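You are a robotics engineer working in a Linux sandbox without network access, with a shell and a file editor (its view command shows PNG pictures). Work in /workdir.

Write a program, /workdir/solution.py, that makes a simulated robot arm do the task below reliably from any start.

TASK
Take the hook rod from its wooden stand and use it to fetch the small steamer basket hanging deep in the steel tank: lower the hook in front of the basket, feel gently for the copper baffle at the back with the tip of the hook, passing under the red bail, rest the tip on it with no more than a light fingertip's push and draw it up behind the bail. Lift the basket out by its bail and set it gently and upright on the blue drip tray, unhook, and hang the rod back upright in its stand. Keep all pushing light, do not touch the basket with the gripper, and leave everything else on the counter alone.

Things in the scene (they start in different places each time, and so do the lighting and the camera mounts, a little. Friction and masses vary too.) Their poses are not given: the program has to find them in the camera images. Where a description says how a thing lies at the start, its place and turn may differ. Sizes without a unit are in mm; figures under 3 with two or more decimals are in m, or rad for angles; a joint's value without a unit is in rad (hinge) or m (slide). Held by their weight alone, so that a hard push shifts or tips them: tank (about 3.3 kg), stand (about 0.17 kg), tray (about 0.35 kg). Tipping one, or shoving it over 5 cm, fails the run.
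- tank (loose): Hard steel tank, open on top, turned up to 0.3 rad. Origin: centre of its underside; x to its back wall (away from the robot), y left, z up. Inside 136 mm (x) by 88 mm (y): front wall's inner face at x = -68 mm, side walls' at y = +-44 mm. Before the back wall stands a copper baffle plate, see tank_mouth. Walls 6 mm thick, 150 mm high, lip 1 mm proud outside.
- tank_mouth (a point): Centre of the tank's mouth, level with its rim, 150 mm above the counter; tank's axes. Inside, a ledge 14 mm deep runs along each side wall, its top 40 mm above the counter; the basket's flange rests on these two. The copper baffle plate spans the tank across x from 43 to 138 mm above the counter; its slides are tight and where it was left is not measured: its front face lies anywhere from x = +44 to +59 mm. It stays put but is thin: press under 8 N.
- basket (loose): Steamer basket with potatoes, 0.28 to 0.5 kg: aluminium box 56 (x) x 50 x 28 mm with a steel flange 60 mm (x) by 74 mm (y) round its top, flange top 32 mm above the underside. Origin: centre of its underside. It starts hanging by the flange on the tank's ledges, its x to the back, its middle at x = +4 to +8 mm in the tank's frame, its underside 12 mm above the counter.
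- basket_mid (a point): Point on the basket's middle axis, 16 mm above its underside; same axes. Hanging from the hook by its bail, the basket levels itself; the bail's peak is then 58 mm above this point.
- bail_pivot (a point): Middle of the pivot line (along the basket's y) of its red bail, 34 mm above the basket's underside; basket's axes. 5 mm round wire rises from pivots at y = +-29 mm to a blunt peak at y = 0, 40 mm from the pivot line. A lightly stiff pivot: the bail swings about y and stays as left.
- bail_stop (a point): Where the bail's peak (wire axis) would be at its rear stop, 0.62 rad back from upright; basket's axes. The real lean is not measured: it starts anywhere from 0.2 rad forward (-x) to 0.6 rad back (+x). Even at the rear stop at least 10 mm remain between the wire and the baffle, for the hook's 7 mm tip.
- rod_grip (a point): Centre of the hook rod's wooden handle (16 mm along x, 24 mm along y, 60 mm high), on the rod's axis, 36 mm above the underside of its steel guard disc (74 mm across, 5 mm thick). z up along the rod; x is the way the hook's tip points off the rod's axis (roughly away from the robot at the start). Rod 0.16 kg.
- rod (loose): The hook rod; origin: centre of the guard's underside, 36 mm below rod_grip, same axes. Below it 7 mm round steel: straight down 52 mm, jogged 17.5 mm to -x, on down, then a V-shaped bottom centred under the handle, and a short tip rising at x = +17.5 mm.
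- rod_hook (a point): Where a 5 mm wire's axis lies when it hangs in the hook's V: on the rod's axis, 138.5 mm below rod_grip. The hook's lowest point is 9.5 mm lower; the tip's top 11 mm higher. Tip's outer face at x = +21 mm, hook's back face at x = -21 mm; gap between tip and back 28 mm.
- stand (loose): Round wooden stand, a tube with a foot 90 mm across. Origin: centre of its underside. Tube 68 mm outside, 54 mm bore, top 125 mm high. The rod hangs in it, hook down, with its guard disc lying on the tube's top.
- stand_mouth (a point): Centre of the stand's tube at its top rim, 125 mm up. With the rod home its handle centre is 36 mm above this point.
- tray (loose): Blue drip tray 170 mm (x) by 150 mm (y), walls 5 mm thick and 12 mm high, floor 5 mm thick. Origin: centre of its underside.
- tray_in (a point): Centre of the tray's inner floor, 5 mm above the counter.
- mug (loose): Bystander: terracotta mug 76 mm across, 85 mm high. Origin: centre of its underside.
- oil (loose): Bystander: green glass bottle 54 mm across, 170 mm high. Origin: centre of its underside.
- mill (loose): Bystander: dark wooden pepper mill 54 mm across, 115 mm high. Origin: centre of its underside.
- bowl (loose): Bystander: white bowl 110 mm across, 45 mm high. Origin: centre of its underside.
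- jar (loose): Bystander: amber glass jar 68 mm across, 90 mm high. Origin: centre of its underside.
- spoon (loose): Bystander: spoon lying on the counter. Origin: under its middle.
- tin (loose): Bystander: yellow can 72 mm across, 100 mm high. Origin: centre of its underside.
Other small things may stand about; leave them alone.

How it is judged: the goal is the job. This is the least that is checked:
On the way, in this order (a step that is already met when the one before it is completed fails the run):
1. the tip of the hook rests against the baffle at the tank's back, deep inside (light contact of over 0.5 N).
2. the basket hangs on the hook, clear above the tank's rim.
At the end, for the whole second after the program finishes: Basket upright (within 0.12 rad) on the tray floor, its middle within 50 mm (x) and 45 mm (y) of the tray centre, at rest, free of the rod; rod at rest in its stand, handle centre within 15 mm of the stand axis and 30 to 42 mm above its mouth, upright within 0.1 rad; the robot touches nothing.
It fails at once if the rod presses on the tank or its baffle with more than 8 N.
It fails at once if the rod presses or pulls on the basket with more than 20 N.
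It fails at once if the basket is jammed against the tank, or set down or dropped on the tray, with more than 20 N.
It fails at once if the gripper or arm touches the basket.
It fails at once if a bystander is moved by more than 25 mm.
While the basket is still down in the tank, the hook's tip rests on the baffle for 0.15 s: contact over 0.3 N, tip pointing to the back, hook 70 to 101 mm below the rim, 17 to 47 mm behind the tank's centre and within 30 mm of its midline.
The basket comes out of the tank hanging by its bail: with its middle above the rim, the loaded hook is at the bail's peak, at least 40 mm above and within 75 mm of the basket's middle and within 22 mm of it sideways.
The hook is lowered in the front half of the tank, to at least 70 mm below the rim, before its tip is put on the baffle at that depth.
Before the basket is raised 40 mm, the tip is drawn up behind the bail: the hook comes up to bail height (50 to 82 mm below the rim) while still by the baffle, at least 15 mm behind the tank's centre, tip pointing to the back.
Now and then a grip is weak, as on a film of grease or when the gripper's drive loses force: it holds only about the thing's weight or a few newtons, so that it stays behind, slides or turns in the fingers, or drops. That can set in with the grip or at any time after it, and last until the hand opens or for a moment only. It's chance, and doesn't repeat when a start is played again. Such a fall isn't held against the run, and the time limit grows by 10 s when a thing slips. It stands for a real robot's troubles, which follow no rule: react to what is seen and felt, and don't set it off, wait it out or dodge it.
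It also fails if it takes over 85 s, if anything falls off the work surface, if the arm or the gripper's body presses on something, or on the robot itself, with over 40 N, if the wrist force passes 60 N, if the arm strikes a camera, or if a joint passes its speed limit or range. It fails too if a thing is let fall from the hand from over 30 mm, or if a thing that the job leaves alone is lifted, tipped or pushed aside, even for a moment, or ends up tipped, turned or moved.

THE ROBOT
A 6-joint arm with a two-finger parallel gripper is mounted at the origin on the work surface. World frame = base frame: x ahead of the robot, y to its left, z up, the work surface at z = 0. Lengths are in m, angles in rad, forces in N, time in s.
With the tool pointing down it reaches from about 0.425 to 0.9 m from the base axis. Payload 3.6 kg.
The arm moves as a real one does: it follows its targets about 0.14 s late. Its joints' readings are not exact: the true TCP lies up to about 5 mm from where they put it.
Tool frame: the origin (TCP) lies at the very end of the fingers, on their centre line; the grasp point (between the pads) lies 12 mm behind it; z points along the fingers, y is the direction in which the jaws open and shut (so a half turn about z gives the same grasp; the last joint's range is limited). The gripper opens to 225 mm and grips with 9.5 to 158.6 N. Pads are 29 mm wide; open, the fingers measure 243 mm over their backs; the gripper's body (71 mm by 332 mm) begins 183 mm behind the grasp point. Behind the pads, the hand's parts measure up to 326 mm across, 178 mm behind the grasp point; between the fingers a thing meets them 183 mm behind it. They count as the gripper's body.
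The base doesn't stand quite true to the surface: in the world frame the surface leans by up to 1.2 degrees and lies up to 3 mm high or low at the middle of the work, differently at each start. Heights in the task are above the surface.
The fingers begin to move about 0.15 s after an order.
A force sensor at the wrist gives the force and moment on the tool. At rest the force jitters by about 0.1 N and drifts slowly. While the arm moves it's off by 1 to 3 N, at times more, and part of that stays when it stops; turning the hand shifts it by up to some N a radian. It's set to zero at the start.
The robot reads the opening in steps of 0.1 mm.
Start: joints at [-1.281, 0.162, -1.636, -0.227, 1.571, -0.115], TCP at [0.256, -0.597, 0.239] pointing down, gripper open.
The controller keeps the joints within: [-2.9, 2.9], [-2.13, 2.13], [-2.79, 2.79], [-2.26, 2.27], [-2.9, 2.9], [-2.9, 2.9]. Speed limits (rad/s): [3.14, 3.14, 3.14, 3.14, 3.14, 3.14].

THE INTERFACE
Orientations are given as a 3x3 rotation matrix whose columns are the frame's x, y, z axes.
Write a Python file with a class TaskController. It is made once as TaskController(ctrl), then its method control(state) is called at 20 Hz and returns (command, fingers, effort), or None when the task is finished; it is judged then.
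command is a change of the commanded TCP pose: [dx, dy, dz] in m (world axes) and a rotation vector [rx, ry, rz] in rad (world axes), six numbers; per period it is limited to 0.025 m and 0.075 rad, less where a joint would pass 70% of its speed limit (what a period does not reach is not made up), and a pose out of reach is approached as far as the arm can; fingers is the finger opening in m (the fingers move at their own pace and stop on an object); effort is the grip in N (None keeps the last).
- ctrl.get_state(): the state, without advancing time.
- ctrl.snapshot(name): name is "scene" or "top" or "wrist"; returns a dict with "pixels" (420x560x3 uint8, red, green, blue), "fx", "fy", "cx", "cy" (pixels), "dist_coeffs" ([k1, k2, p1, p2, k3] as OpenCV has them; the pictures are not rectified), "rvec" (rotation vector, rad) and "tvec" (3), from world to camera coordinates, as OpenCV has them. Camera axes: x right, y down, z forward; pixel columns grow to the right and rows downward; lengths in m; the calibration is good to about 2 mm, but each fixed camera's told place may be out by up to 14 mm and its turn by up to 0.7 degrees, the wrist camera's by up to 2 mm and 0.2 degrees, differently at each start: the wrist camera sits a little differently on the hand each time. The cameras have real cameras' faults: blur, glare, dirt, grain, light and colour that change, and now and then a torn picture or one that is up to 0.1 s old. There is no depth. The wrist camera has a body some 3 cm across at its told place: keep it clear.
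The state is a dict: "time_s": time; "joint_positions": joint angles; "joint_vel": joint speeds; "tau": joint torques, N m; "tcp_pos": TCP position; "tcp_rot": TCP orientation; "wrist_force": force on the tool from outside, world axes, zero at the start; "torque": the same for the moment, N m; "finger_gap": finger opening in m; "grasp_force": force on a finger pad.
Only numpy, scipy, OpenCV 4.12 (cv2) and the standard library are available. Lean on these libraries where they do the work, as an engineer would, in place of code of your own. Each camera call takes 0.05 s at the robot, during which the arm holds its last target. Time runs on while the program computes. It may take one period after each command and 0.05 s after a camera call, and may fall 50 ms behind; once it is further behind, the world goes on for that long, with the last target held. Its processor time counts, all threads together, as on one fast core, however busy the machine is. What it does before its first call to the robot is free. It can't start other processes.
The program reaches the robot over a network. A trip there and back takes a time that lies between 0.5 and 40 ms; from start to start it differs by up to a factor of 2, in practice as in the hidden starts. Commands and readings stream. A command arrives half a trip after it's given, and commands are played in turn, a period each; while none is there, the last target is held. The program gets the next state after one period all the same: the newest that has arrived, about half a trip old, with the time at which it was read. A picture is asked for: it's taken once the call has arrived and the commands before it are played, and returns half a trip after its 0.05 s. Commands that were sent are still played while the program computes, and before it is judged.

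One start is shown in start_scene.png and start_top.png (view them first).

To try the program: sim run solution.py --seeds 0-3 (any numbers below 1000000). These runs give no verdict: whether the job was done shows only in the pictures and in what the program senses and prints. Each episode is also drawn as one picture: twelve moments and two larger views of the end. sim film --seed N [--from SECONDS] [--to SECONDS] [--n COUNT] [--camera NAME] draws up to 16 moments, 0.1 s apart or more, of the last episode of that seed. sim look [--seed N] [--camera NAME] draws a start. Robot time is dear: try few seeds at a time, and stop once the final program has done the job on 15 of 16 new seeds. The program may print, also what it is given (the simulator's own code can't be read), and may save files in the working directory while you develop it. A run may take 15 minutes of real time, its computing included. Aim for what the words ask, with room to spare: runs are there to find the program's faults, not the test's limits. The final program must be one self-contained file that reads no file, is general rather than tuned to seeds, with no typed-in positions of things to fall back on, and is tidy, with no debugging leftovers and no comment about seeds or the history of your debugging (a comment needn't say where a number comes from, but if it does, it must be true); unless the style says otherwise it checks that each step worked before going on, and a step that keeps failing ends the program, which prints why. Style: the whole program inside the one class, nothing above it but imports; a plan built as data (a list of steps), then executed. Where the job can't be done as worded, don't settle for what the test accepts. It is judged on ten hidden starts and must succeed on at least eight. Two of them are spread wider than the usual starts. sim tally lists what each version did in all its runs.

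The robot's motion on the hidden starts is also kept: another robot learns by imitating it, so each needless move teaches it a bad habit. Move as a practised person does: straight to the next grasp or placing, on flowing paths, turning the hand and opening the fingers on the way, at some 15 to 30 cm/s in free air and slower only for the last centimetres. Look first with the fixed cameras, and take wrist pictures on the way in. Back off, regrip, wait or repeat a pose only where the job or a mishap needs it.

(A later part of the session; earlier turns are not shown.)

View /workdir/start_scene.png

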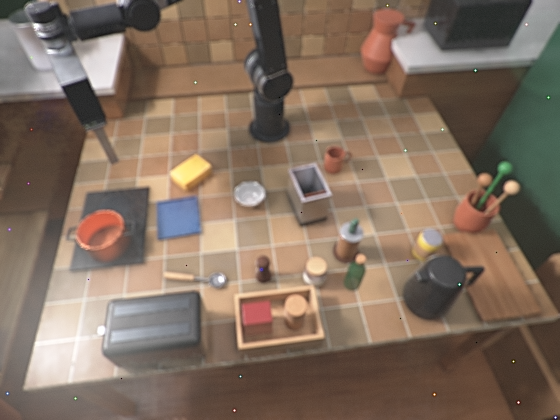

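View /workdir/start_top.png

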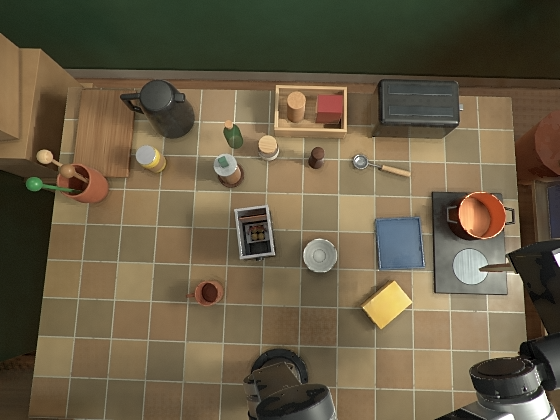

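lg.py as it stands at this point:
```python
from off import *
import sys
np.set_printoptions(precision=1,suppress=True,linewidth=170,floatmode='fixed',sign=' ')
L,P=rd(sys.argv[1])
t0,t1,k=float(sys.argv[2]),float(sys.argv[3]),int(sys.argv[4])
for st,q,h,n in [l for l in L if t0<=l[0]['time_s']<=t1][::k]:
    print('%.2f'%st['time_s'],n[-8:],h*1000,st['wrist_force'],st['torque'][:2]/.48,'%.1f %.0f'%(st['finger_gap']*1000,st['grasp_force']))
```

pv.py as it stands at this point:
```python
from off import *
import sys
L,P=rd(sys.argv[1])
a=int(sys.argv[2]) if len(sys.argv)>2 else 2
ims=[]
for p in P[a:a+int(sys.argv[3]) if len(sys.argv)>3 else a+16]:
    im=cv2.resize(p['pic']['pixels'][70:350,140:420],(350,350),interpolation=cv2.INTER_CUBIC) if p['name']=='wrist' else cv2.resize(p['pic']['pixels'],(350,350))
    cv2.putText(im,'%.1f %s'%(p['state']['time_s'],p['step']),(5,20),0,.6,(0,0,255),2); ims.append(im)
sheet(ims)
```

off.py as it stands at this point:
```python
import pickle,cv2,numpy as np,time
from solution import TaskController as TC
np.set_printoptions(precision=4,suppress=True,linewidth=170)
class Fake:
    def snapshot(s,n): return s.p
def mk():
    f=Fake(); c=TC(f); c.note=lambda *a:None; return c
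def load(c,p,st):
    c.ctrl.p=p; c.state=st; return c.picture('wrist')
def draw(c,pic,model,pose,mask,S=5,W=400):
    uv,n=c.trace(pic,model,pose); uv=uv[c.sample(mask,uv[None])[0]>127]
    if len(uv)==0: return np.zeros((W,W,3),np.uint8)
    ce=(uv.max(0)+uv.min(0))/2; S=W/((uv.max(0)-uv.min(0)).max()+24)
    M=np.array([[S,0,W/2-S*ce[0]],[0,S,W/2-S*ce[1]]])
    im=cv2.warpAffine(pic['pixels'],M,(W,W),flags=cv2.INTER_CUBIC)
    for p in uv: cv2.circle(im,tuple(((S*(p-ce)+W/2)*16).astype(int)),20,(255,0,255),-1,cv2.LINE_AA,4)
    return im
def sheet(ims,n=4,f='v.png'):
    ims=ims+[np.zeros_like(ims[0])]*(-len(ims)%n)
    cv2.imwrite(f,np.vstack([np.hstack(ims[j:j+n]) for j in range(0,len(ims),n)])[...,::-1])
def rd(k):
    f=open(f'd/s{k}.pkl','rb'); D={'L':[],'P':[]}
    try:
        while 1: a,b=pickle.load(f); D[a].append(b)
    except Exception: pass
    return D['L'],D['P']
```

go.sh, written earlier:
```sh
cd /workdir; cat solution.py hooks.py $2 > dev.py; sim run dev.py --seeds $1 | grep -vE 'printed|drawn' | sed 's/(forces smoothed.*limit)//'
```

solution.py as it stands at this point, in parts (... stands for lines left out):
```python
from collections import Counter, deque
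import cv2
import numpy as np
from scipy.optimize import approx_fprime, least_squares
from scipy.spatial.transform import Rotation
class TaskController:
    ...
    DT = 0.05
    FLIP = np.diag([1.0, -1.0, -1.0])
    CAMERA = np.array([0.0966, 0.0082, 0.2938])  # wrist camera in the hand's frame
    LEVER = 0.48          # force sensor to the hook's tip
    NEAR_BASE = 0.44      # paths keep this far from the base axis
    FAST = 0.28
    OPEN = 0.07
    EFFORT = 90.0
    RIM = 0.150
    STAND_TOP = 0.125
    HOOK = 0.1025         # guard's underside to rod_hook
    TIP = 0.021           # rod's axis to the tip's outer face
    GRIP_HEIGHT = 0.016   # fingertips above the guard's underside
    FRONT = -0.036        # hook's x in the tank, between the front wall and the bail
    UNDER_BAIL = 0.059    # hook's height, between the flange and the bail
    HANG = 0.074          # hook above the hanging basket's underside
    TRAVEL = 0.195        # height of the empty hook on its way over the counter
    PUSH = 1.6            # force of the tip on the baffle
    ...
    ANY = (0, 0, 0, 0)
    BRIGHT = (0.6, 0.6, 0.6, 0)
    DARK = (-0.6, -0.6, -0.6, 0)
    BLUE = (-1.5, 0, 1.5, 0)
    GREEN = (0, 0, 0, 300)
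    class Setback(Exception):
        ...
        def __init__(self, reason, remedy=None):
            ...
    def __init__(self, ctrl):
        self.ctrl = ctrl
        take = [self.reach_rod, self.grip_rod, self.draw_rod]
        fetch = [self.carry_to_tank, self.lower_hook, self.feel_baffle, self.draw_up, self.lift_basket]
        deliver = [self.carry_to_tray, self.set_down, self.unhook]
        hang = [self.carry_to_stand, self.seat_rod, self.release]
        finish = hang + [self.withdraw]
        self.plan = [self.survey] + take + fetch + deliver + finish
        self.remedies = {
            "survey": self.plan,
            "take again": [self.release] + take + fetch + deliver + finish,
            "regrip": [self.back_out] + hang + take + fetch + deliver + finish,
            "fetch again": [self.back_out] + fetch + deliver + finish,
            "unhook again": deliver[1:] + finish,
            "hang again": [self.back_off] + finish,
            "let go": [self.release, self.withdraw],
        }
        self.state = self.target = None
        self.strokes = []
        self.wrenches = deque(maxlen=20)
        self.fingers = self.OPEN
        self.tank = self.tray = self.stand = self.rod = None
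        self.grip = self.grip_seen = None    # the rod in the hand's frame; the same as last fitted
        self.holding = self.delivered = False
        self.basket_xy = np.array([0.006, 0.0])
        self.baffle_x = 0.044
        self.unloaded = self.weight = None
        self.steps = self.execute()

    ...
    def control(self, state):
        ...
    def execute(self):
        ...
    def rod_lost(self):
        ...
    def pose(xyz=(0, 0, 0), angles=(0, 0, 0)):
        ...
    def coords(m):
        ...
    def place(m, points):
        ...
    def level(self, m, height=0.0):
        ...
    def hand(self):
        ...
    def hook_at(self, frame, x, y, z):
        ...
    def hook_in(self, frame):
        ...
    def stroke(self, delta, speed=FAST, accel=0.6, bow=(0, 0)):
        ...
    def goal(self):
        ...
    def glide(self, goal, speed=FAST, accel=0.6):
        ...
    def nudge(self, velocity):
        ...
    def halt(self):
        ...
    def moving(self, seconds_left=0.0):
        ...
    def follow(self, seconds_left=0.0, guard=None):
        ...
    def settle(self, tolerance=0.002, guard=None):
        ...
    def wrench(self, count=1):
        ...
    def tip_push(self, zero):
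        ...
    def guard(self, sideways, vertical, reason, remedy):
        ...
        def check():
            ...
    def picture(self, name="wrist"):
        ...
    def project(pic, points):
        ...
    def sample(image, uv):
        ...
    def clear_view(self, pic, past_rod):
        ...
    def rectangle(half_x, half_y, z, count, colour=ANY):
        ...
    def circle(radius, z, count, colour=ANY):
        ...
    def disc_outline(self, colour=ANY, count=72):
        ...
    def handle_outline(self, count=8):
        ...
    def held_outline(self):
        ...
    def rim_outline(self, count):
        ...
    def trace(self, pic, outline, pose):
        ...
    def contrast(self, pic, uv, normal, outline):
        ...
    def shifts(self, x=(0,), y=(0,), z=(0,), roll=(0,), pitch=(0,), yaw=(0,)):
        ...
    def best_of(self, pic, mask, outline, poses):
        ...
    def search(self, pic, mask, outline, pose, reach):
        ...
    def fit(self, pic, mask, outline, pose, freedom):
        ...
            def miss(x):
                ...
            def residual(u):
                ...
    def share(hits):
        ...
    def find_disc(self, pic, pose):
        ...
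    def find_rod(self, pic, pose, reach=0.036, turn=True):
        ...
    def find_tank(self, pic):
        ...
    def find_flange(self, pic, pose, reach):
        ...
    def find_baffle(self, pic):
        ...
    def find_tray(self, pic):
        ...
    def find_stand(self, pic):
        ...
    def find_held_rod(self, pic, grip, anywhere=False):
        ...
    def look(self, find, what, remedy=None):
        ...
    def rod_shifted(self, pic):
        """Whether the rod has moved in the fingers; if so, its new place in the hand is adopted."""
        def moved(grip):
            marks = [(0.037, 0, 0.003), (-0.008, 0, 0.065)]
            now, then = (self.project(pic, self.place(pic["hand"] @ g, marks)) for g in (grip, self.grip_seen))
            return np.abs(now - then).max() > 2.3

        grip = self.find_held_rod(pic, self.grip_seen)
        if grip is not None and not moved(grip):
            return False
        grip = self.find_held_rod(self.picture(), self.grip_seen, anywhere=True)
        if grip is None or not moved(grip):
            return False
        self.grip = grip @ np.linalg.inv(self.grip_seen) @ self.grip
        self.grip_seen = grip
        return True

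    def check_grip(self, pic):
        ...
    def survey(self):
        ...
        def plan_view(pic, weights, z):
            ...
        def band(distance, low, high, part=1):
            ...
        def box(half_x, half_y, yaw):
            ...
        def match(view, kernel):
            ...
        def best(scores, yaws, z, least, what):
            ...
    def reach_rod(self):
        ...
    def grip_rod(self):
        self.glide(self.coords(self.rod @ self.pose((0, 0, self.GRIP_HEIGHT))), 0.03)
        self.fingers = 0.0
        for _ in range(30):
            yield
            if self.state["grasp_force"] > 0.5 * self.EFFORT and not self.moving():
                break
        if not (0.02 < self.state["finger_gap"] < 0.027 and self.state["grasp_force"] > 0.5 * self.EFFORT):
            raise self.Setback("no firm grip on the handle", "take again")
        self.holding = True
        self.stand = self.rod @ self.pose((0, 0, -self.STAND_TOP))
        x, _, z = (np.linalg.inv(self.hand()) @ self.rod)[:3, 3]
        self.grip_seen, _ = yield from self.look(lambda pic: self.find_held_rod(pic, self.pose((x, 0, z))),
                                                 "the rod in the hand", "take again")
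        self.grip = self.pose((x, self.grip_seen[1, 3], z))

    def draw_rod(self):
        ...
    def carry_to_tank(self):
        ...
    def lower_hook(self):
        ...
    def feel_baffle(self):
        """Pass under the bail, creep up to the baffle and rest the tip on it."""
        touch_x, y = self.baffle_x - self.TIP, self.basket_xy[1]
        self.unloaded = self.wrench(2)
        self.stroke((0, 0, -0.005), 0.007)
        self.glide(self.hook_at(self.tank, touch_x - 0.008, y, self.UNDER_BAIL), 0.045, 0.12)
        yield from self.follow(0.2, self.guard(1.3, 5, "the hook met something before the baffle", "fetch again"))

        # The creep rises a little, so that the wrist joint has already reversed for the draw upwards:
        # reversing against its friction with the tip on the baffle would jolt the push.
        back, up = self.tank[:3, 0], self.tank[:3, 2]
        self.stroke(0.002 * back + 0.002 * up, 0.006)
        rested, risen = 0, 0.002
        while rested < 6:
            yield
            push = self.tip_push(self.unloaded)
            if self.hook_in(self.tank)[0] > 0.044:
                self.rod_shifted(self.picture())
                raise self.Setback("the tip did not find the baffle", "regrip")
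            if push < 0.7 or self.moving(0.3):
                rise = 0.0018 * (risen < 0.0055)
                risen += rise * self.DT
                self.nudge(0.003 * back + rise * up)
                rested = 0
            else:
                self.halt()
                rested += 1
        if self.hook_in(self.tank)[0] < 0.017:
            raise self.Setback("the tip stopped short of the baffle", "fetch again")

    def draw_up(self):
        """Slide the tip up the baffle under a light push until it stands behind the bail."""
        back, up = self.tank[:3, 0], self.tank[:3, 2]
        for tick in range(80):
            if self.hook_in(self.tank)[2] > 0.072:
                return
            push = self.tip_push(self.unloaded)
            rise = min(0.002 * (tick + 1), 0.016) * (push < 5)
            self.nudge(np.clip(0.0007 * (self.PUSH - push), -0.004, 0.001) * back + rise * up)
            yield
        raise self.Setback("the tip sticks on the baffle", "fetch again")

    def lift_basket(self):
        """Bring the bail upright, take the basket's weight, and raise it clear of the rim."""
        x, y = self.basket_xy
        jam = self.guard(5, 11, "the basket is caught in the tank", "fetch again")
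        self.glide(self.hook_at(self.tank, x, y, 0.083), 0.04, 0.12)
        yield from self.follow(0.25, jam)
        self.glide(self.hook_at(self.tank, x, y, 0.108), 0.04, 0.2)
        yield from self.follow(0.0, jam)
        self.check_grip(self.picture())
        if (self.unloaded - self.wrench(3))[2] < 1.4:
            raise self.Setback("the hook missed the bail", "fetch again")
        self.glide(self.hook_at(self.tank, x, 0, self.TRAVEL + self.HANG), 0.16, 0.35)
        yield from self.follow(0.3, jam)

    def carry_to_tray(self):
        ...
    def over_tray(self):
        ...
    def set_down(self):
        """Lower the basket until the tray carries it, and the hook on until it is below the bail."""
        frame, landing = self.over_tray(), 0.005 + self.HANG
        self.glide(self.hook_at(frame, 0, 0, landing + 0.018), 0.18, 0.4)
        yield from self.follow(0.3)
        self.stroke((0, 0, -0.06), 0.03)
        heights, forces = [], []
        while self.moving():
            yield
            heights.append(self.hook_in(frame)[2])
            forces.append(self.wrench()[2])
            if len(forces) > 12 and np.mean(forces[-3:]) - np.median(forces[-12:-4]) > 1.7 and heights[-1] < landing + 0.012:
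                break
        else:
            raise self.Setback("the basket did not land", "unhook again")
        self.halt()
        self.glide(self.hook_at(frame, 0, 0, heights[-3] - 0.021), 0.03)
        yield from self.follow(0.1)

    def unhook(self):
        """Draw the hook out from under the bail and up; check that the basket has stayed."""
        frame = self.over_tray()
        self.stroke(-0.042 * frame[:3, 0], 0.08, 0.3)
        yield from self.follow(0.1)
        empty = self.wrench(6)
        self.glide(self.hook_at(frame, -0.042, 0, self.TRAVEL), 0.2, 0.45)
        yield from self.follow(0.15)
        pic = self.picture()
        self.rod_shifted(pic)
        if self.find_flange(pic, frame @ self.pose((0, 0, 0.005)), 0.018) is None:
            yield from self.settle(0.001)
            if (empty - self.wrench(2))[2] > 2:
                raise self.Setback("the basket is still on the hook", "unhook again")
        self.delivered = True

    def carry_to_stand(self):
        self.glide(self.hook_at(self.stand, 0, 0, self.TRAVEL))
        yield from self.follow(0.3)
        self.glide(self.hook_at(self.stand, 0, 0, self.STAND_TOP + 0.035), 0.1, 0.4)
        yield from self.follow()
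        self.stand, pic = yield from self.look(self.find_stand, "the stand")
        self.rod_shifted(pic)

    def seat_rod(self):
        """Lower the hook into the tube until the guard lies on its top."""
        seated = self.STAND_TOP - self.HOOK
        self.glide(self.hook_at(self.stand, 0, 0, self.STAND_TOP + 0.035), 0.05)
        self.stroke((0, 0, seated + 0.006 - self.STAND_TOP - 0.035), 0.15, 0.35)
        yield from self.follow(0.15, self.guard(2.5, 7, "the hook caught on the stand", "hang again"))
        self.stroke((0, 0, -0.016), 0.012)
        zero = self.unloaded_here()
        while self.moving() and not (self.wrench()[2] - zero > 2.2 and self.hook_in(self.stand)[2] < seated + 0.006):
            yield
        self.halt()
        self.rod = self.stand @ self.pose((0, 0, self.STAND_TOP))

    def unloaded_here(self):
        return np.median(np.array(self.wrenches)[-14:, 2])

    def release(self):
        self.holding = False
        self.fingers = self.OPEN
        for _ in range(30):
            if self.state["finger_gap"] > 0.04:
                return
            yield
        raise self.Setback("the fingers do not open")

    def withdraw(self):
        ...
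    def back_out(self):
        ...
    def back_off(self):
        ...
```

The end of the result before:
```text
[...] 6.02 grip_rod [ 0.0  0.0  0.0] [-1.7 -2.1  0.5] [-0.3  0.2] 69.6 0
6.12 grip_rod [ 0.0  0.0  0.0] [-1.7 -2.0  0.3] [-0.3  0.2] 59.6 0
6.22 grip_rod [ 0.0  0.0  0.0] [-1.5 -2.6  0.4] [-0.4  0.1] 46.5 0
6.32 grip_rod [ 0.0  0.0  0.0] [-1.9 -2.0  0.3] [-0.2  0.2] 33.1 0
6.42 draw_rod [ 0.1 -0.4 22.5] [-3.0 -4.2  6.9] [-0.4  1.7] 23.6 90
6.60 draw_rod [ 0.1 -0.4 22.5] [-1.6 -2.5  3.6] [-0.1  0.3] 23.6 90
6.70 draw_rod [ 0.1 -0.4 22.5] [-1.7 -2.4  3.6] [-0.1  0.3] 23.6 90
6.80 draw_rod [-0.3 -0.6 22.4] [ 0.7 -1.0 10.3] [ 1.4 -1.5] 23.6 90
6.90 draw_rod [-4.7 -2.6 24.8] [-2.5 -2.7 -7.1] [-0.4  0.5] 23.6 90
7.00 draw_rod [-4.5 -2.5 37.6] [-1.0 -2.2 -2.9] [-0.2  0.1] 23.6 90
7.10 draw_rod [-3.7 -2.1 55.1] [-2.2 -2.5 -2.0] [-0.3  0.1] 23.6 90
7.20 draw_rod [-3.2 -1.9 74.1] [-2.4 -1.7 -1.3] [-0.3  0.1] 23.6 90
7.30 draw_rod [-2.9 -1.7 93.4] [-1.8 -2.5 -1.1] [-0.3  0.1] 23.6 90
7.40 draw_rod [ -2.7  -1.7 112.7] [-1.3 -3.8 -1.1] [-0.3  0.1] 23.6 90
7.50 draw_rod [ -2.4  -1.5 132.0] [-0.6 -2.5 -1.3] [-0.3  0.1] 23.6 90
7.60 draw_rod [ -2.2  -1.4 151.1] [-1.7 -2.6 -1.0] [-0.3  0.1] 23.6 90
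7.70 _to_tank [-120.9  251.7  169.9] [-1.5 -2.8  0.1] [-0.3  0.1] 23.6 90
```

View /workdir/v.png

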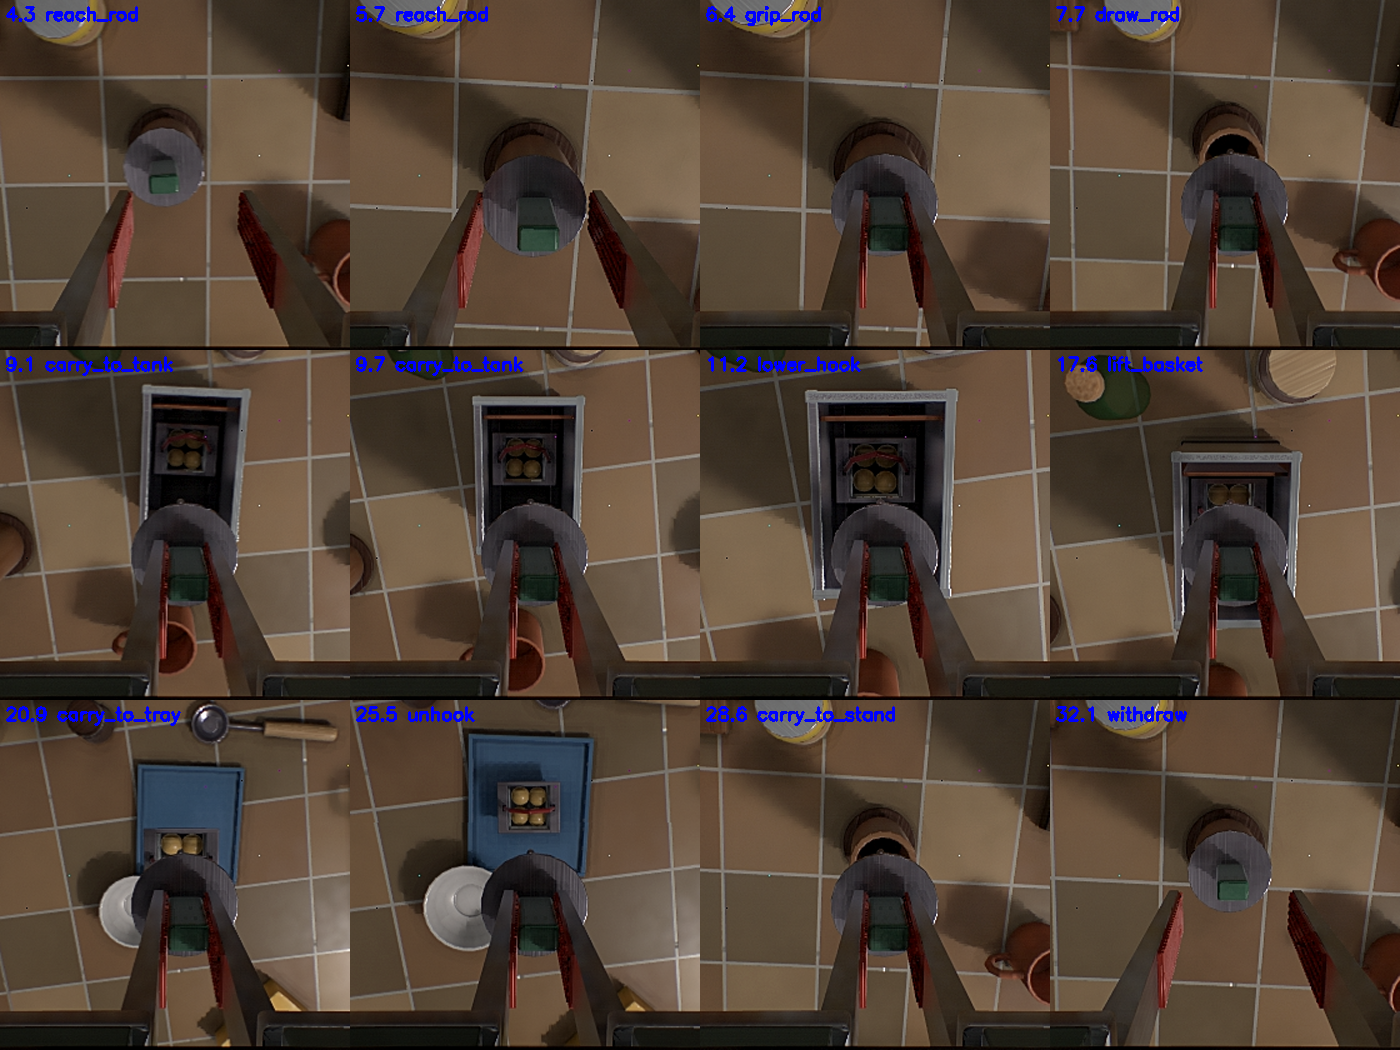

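```bash
cd /workdir; cat > ed.py <<'E'
s=open('solution.py').read()
def R(a,b):
    global s
    assert s.count(a)==1,(s.count(a),a)
    s=s.replace(a,b)
def B(a,z,b):
    global s
    i=s.index(a); j=s.index(z,i) if z else len(s); s=s[:i]+b+s[j:]
def W(): open('solution.py','w').write(s)
E
python3 - <<'E'
from ed import *
R("touch_x - 0.008, y","touch_x - 0.007, y")
R("self.stroke(0.002 * back + 0.002 * up, 0.006)\n        rested, risen = 0, 0.002","self.stroke(0.001 * back + 0.0012 * up, 0.004)\n        rested, risen = 0, 0.0")
R("rise = 0.0018 * (risen < 0.0055)","rise = 0.0015 * (risen < 0.0035)")
R("[2] > 0.072:","[2] > 0.070:")
R("x, y, 0.083), 0.04, 0.12)","x, y, 0.080), 0.04, 0.12)")
B("        yield from self.follow(0.3)\n        self.stroke((0, 0, -0.06), 0.03)","    def unhook",'''        yield from self.follow(0.45)
        loaded = np.median([wrench[2] for wrench in self.wrenches][-8:])
        yield from self.follow(0.3)
        self.stroke((0, 0, -0.045), 0.03)
        while self.wrench(3)[2] - loaded < 1.7:
            if not self.moving():
                raise self.Setback("the basket did not land", "unhook again")
            yield
        self.halt()
        self.glide(self.hook_at(frame, 0, 0, self.hook_in(frame)[2] - 0.018), 0.03)
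        yield from self.follow(0.1)

''')
B("        seated = self.STAND_TOP","    def release",'''        seated = self.STAND_TOP - self.HOOK
        doubt = 0.007 if self.slipped else 0.002
        self.glide(self.hook_at(self.stand, 0, 0, self.STAND_TOP + 0.035), 0.05)
        self.stroke((0, 0, seated + doubt - self.STAND_TOP - 0.035), 0.15, 0.35)
        yield from self.follow(0.4, self.guard(2.5, 7, "the hook caught on the stand", "hang again"))
        hanging = np.median([wrench[2] for wrench in self.wrenches][-8:])
        yield from self.follow()
        self.stroke((0, 0, -2 * doubt), 0.005)
        while self.moving() and self.wrench()[2] - hanging < 1.5:
            yield
        self.halt()
        self.rod = self.stand @ self.pose((0, 0, self.STAND_TOP))

''')
R("self.holding = self.delivered = False","self.holding = self.slipped = self.delivered = False")
R("        self.grip_seen = grip\n","        self.grip_seen, self.slipped = grip, True\n")
R("        self.holding = True\n","        self.holding, self.slipped = True, False\n")
W()
E
bash go.sh 8-19 | grep -v survey
```

```text
seed 8: ran (34.63 s, 0.18 s of it while the program computed)
  peaks : {'wrist_N': 6.54, 'joint_speed': 0.21}
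    log 8
    touch [36.2  0.7 64.1] exp 35.3 bxy [5.2 1. ] G [ -0.    0.  -16.6] push max 2.1 0.8 1.3 1.6 1.7 1.9 1.8 1.5 1.2 0.7 0.1 0.7
    Done: the basket is on the tray and the rod is in its stand.
seed 9: ran (34.67 s, 0.16 s of it while the program computed)
  peaks : {'wrist_N': 7.45, 'joint_speed': 0.2}
    log 6
    touch [26.9  1.  64.1] exp 25.5 bxy [6.6 1.3] G [ -0.   -1.2 -16.6] push max 2.0 0.8 1.4 1.7 1.8 1.9 1.7 1.4 1.2 0.8 0.4 0.4
    Done: the basket is on the tray and the rod is in its stand.
seed 10: ran (31.75 s, 0.23 s of it while the program computed)
  peaks : {'wrist_N': 7.71, 'joint_speed': 0.26}
    log 5
    touch [25.9  1.8 64.1] exp 24.5 bxy [6.7 2. ] G [ -0.1   1.2 -16.6] push max 2.0 0.8 1.3 1.6 1.8 1.8 1.8 1.5 1.2 0.8 0.4 0.2
    Done: the basket is on the tray and the rod is in its stand.
seed 11: ran (34.38 s, 0.2 s of it while the program computed)
  peaks : {'wrist_N': 7.83, 'joint_speed': 0.22}
    log 7
    touch [35.6 -2.1 64. ] exp 34.8 bxy [ 7.3 -1.8] G [ -0.1  -1.5 -16.6] push max 2.2 0.9 1.3 1.6 1.8 2.0 1.6 1.3 0.8 0.4 -0.2 0.4
    Done: the basket is on the tray and the rod is in its stand.
seed 12: ran (30.28 s, 0.22 s of it while the program computed)
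  peaks : {'wrist_N': 7.4, 'joint_speed': 0.23}
    log 9
    touch [23.8 -1.3 63.7] exp 23.5 bxy [ 9. -1.] G [  0.3  -0.1 -14. ] push max 2.9 0.8 1.5 1.9 2.3 2.7 2.2 2.0 1.4 0.7 -0.1 0.9
    Done: the basket is on the tray and the rod is in its stand.
seed 13: ran (32.79 s, 0.38 s of it while the program computed)
  peaks : {'wrist_N': 6.95, 'joint_speed': 0.19}
    log 10
    touch [26.5  1.2 64. ] exp 25.5 bxy [5.6 1.7] G [  0.1  -1.6 -15.3] push max 2.2 0.8 1.2 1.6 1.7 1.9 2.0 1.6 1.4 0.9 0.5 0.5
    Done: the basket is on the tray and the rod is in its stand.
seed 14: ran (32.22 s, 0.36 s of it while the program computed)
  peaks : {'wrist_N': 8.08, 'joint_speed': 0.23}
    log 11
    touch [24.  -1.7 63.6] exp 24.0 bxy [ 9.  -1.2] G [ -0.1  -0.6 -16.3] push max 2.1 0.7 1.2 1.5 1.7 1.8 1.7 1.3 1.0 0.6 0.2 0.4 1.3
    Done: the basket is on the tray and the rod is in its stand.
seed 15: ran (32.7 s, 0.39 s of it while the program computed)
  peaks : {'wrist_N': 7.7, 'joint_speed': 0.2}
    log 12
    touch [24.2 -0.5 63.6] exp 24.0 bxy [ 9.  -0.2] G [ -0.5   2.  -16.7] push max 2.8 0.7 1.4 1.8 2.1 2.5 2.1 1.8 1.2 0.4 -0.0 0.7
    Done: the basket is on the tray and the rod is in its stand.
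seed 16: ran (34.53 s, 0.17 s of it while the program computed)
  peaks : {'wrist_N': 7.84, 'joint_speed': 0.48}
    log 13
    5.3 s, draw_rod: the rod has left the fingers
    touch [34.7  0.5 64.1] exp 32.8 bxy [7.4 0.7] G [  0.5  -0.3 -16.4] push max 2.1 0.9 1.4 1.7 1.9 1.9 1.6 1.2 0.7 0.1 -0.1 -0.0
    Done: the basket is on the tray and the rod is in its stand.
seed 17: ran (31.1 s, 0.28 s of it while the program computed)
  peaks : {'wrist_N': 7.67, 'joint_speed': 0.22}
    log 14
    touch [30.3  2.5 63.2] exp 31.0 bxy [9.  2.8] G [ -0.3  -0.3 -16.6] push max 2.9 0.9 1.5 1.9 2.2 2.6 2.1 1.8 1.1 0.3 -0.1 0.8
    Done: the basket is on the tray and the rod is in its stand.
seed 18: ran (32.13 s, 0.17 s of it while the program computed)
  peaks : {'wrist_N': 6.53, 'joint_speed': 0.2}
    log 15
    touch [28.1  2.4 63.4] exp 28.5 bxy [9.  2.5] G [ -0.6   0.3 -16.6] push max 2.2 0.8 1.3 1.6 1.8 1.9 2.0 1.7 1.4 1.0 0.6 0.7 1.4
    Done: the basket is on the tray and the rod is in its stand.
seed 19: ran (34.2 s, 0.33 s of it while the program computed)
  peaks : {'wrist_N': 6.8, 'joint_speed': 0.21}
    log 16
    touch [36.5  2.  63.4] exp 36.8 bxy [8.3 2.2] G [ -0.6   0.7 -16.6] push max 2.9 0.8 1.5 2.0 2.2 2.6 2.2 1.8 1.2 0.4 -0.1 0.7
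    Done: the basket is on the tray and the rod is in its stand.
12 run
```

```bash
cd /workdir; python3 lg.py 13 4.2 8.4 1; python3 pv.py 13 2 8
```

View /workdir/v.png

```text
4.22 grip_rod [ 0.0  0.0  0.0] [ 3.4  3.7  0.1] [ 0.3 -0.4] 54.2 0
4.27 grip_rod [ 0.0  0.0  0.0] [ 3.0  3.5  0.2] [ 0.2 -0.3] 47.6 0
4.32 grip_rod [ 0.0  0.0  0.0] [ 3.2  3.8  0.2] [ 0.3 -0.3] 41.0 0
4.37 grip_rod [ 0.0  0.0  0.0] [ 3.2  3.8  0.1] [ 0.3 -0.3] 34.2 0
4.42 grip_rod [ 0.0  0.0  0.0] [ 3.1  3.7  0.2] [ 0.3 -0.3] 27.5 0
4.47 draw_rod [ 0.1 -0.2 22.5] [ 3.4  4.5  1.8] [ 0.4 -0.4] 23.5 90
4.61 draw_rod [ 0.1 -0.3 22.5] [ 3.0  3.4  0.4] [ 0.1 -0.4] 23.5 90
4.66 draw_rod [ 0.1 -0.2 22.5] [ 2.8  3.2  1.9] [-0.2 -0.5] 23.7 37
4.71 draw_rod [ 0.1 -0.3 22.5] [ 3.1  3.1  1.2] [-0.3 -0.5] 23.9 12
4.76 draw_rod [ 0.1 -0.3 22.5] [ 3.2  3.1  1.2] [-0.2 -0.5] 24.0 10
4.81 draw_rod [ 0.1 -0.3 22.5] [ 3.2  3.0  1.2] [-0.2 -0.5] 24.0 10
4.86 draw_rod [-0.3  0.4 22.3] [ 4.4  2.6  0.7] [-0.3 -0.9] 24.0 10
4.91 draw_rod [-1.4  2.6 22.6] [ 2.6  3.7 -4.5] [ 0.3 -0.2] 24.0 10
4.96 draw_rod [-2.0  3.7 25.8] [ 2.8  3.4 -3.5] [ 0.2 -0.2] 24.0 10
5.01 draw_rod [-1.9  3.5 31.3] [ 2.6  3.6 -3.6] [ 0.3 -0.3] 24.0 10
5.06 draw_rod [-1.7  3.2 38.2] [ 3.0  3.5 -3.3] [ 0.3 -0.3] 24.0 10
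5.11 draw_rod [-1.6  2.9 46.3] [ 2.7  3.8 -2.0] [ 0.3 -0.3] 24.0 10
5.16 draw_rod [-1.4  2.6 55.1] [ 3.4  3.7 -0.6] [ 0.3 -0.3] 23.9 10
5.21 draw_rod [-1.3  2.3 64.4] [ 2.2  3.2 -0.6] [ 0.3 -0.3] 23.9 10
5.26 draw_rod [-1.2  2.1 74.0] [ 3.4  1.7 -0.4] [-0.0 -0.4] 20.1 0
5.31 release [-1.0  1.8 83.7] [ 2.6  4.1 -0.6] [ 0.3 -0.4] 7.9 0
5.36 release [-0.9  1.6 93.4] [ 2.5  3.5  0.2] [ 0.2 -0.3] 2.8 0
5.41 release [ -0.8   1.5 103.0] [ 2.3  3.1  1.2] [ 0.3 -0.3] 1.0 0
5.46 release [ -0.5   0.9 110.8] [ 2.8  3.6  4.4] [ 0.2 -0.3] 0.4 0
5.51 release [ -0.4   0.7 115.3] [ 3.6  2.9  3.0] [ 0.1 -0.5] 0.7 0
5.56 release [ -0.5   0.9 117.5] [ 3.0  3.5  1.6] [ 0.2 -0.3] 4.1 0
5.61 release [ -0.6   1.0 118.9] [ 2.7  3.3  0.7] [ 0.3 -0.2] 9.8 0
5.66 release [ -0.6   1.0 119.8] [ 2.8  3.4  0.6] [ 0.2 -0.3] 16.1 0
5.71 release [ -0.5   0.8 120.6] [ 3.1  3.3  0.4] [ 0.2 -0.3] 22.8 0
5.76 release [ -0.4   0.6 121.2] [ 2.9  3.2  0.5] [ 0.2 -0.3] 29.5 0
5.81 release [ -0.3   0.4 121.7] [ 3.3  4.1  0.3] [ 0.4 -0.3] 36.2 0
5.86 each_rod [-150.1  -91.7  127.1] [ 2.9  3.3  0.3] [ 0.2 -0.3] 42.9 0
5.91 each_rod [-150.0  -91.9  127.4] [ 3.0  3.2  0.4] [ 0.2 -0.2] 49.7 0
5.96 each_rod [-149.9  -92.0  127.6] [ 3.0  3.5  0.2] [ 0.3 -0.3] 56.4 0
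6.01 each_rod [-149.9  -92.1  127.8] [ 3.0  3.4 -0.2] [ 0.2 -0.3] 63.2 0
6.06 each_rod [-149.9  -92.1  128.3] [ 3.0  3.8 -0.8] [ 0.3 -0.3] 67.6 0
6.11 each_rod [-150.0  -92.1  129.5] [ 2.7  3.7 -0.9] [ 0.3 -0.3] 69.1 0
6.16 each_rod [-149.9  -92.2  131.3] [ 2.6  3.5 -0.1] [ 0.3 -0.2] 69.7 0
6.31 each_rod [-149.4  -92.5  136.0] [ 3.0  3.5  0.8] [ 0.3 -0.3] 70.0 0
6.36 each_rod [-149.5  -92.4  136.4] [ 3.0  3.6  0.6] [ 0.3 -0.3] 70.0 0
6.41 each_rod [-149.6  -92.4  136.4] [ 2.9  3.4  0.5] [ 0.3 -0.3] 70.0 0
6.46 each_rod [-149.6  -92.4  136.5] [ 3.4  4.2  0.2] [ 0.5 -0.4] 70.0 0
6.51 each_rod [-149.6  -92.6  136.6] [ 3.1  3.5 -0.0] [ 0.3 -0.2] 70.0 0
6.56 each_rod [-149.7  -92.9  136.8] [ 2.9  3.6  3.2] [ 0.3 -0.3] 70.0 0
6.61 each_rod [-149.8  -93.2  135.3] [ 2.8  3.1  2.2] [ 0.3 -0.2] 70.0 0
6.66 each_rod [-149.9  -93.4  132.1] [ 3.4  3.5  1.3] [ 0.2 -0.3] 70.0 0
6.71 each_rod [-150.0  -93.5  127.7] [ 2.9  3.5  1.3] [ 0.3 -0.3] 70.0 0
6.76 each_rod [-150.0  -93.6  122.8] [ 3.1  2.9  0.3] [ 0.3 -0.3] 70.0 0
6.81 each_rod [-149.8  -93.8  117.4] [ 3.0  3.4  1.2] [ 0.3 -0.1] 70.0 0
6.86 each_rod [-149.6  -93.9  111.1] [ 3.2  3.3  1.0] [ 0.3 -0.2] 70.0 0
6.91 each_rod [-149.6  -93.9  104.3] [ 3.3  3.4  0.6] [ 0.3 -0.2] 70.0 0
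6.96 each_rod [-149.6  -93.9   97.2] [ 3.4  3.3  1.2] [ 0.3 -0.2] 70.0 0
7.01 each_rod [-149.5  -94.0   90.0] [ 3.2  4.2  0.1] [ 0.3 -0.2] 70.0 0
7.06 each_rod [-149.4  -94.0   82.8] [ 3.4  3.6  0.2] [ 0.3 -0.2] 70.0 0
7.11 each_rod [-149.4  -94.0   75.6] [ 2.8  3.9  0.2] [ 0.3 -0.2] 70.0 0
7.16 each_rod [-149.3  -94.0   68.3] [ 3.2  3.9  0.0] [ 0.3 -0.2] 70.0 0
7.21 each_rod [-149.2  -94.1   61.2] [ 2.6  3.4 -0.2] [ 0.3 -0.2] 70.0 0
7.26 each_rod [-149.3  -94.1   54.4] [ 3.1  3.0 -0.9] [ 0.3 -0.2] 70.0 0
7.31 each_rod [-149.3  -94.1   48.2] [ 3.0  3.3 -0.8] [ 0.3 -0.2] 70.0 0
7.36 each_rod [-149.4  -94.0   42.9] [ 3.1  3.8 -0.6] [ 0.3 -0.2] 70.0 0
7.41 each_rod [-149.5  -94.0   38.6] [ 2.8  3.4 -0.8] [ 0.3 -0.2] 70.0 0
7.46 each_rod [-149.5  -93.9   35.2] [ 2.7  3.3 -0.5] [ 0.3 -0.2] 70.0 0
7.51 each_rod [-149.8  -93.8   32.6] [ 2.7  3.1 -0.3] [ 0.3 -0.2] 70.0 0
7.56 each_rod [-150.1  -93.6   30.8] [ 2.8  3.4 -0.3] [ 0.3 -0.2] 70.0 0
7.61 each_rod [-150.3  -93.5   29.7] [ 3.0  3.2  0.1] [ 0.2 -0.2] 70.0 0
7.66 grip_rod [-150.6  -93.4   28.9] [ 3.0  3.6 -0.0] [ 0.3 -0.2] 70.0 0
7.81 grip_rod [-151.0  -93.1   27.7] [ 3.0  3.4  0.2] [ 0.3 -0.3] 70.0 0
7.86 grip_rod [-151.2  -93.1   27.5] [ 3.1  3.3  0.3] [ 0.2 -0.3] 70.0 0
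7.91 grip_rod [-151.2  -93.0   27.3] [ 3.3  3.4  0.3] [ 0.3 -0.3] 70.0 0
7.96 grip_rod [-151.3  -93.0   27.2] [ 3.3  3.6  0.2] [ 0.2 -0.3] 69.8 0
8.01 grip_rod [-151.3  -93.0   27.1] [ 3.4  3.7  0.2] [ 0.3 -0.3] 66.2 0
8.06 grip_rod [-151.4  -93.0   27.1] [ 3.2  3.7  0.2] [ 0.3 -0.4] 60.6 0
8.11 grip_rod [-151.4  -93.0   27.0] [ 3.4  3.6  0.1] [ 0.3 -0.3] 54.2 0
8.16 grip_rod [-151.4  -92.9   26.9] [ 3.3  3.7  0.2] [ 0.3 -0.3] 47.6 0
8.21 grip_rod [-151.4  -92.9   26.9] [ 3.3  3.7  0.2] [ 0.3 -0.3] 41.0 0
8.26 grip_rod [-151.5  -92.9   26.9] [ 3.4  3.7  0.1] [ 0.3 -0.3] 34.2 0
8.31 grip_rod [-151.5  -92.9   26.9] [ 3.3  3.8  0.2] [ 0.3 -0.3] 27.5 0
8.36 draw_rod [ 0.1 -0.8 22.5] [ 3.1  4.9  3.5] [ 0.2 -0.3] 23.5 90
```

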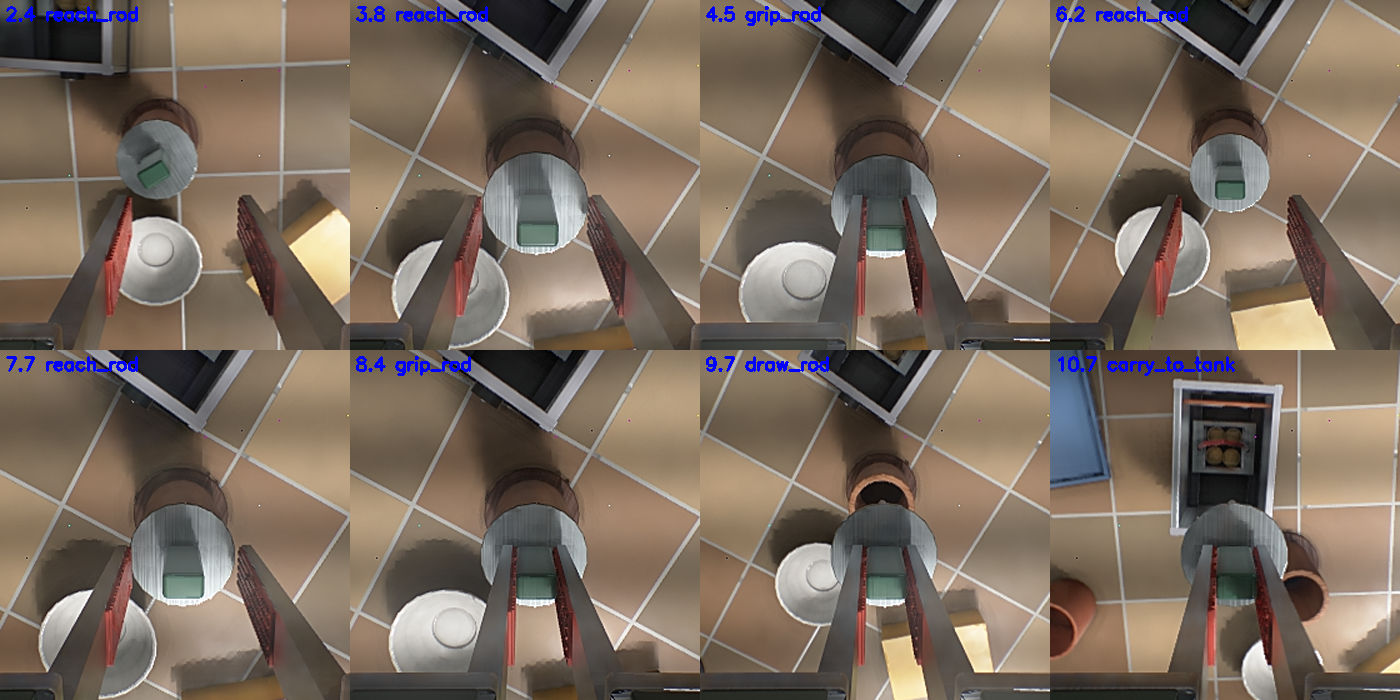

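```bash
cd /workdir; cat > inj.py <<'E'
Dev = TaskController
class TaskController(Dev):
    CASES=[('carry_to_tank',.7),('lower_hook',.2),('lower_hook',1.4),('feel_baffle',2.5),('lift_basket',2.3),('carry_to_stand',1.0),('unhook',.5),('carry_to_tray',.9)]
    def __init__(s,c):
        super().__init__(c); s.case=s.CASES[s.k%8]; s.t0=None; s.post=None; print(s.case)
    def after_drop(s):
        s.fingers=.07; s.halt(); s.holding=False
        for i in range(10): yield
        g=s.target.copy(); g[2]=max(g[2],.3); s.glide(g); yield from s.settle()
        for i in range(20): yield
        s.picture()
        g=g+(0,.1,0,0,0,0); s.glide(g); yield from s.settle(); s.picture(); s.picture('top')
    def control(s,st):
        if s.t0 is None and s.cur==s.case[0]: s.t0=st['time_s']
        if s.t0 and not s.post and st['time_s']>s.t0+s.case[1]: s.post=s.steps=s.after_drop()
        return super().control(st)
E
bash go.sh 20-27 inj.py | grep -E 'seed|log|\(.[a-z]'; python3 - <<'E'
from off import *
ims=[]
for k in range(17,25):
    L,P=rd(k); ims+=[cv2.resize(p['pic']['pixels'][20:350,100:460],(432,396),interpolation=cv2.INTER_CUBIC) for p in P[-3:-1]]
sheet(ims)
E
```

View /workdir/v.png

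```text
seed 20: ran (13.98 s, 0.36 s of it while the program computed)
    log 17
    ('lower_hook', 0.2)
seed 21: ran (16.37 s, 0.26 s of it while the program computed)
    log 18
    ('lower_hook', 1.4)
seed 22: ran (19.65 s, 0.23 s of it while the program computed)
    log 19
    ('feel_baffle', 2.5)
seed 23: ran (25.24 s, 0.19 s of it while the program computed)
    log 20
    ('lift_basket', 2.3)
seed 24: ran (29.14 s, 0.33 s of it while the program computed)
    log 21
    ('carry_to_stand', 1.0)
seed 25: ran (29.72 s, 0.26 s of it while the program computed)
    log 22
    ('unhook', 0.5)
seed 26: ran (24.2 s, 0.18 s of it while the program computed)
    log 23
    ('carry_to_tray', 0.9)
seed 27: ran (11.52 s, 0.23 s of it while the program computed)
    log 24
    ('carry_to_tank', 0.7)
```

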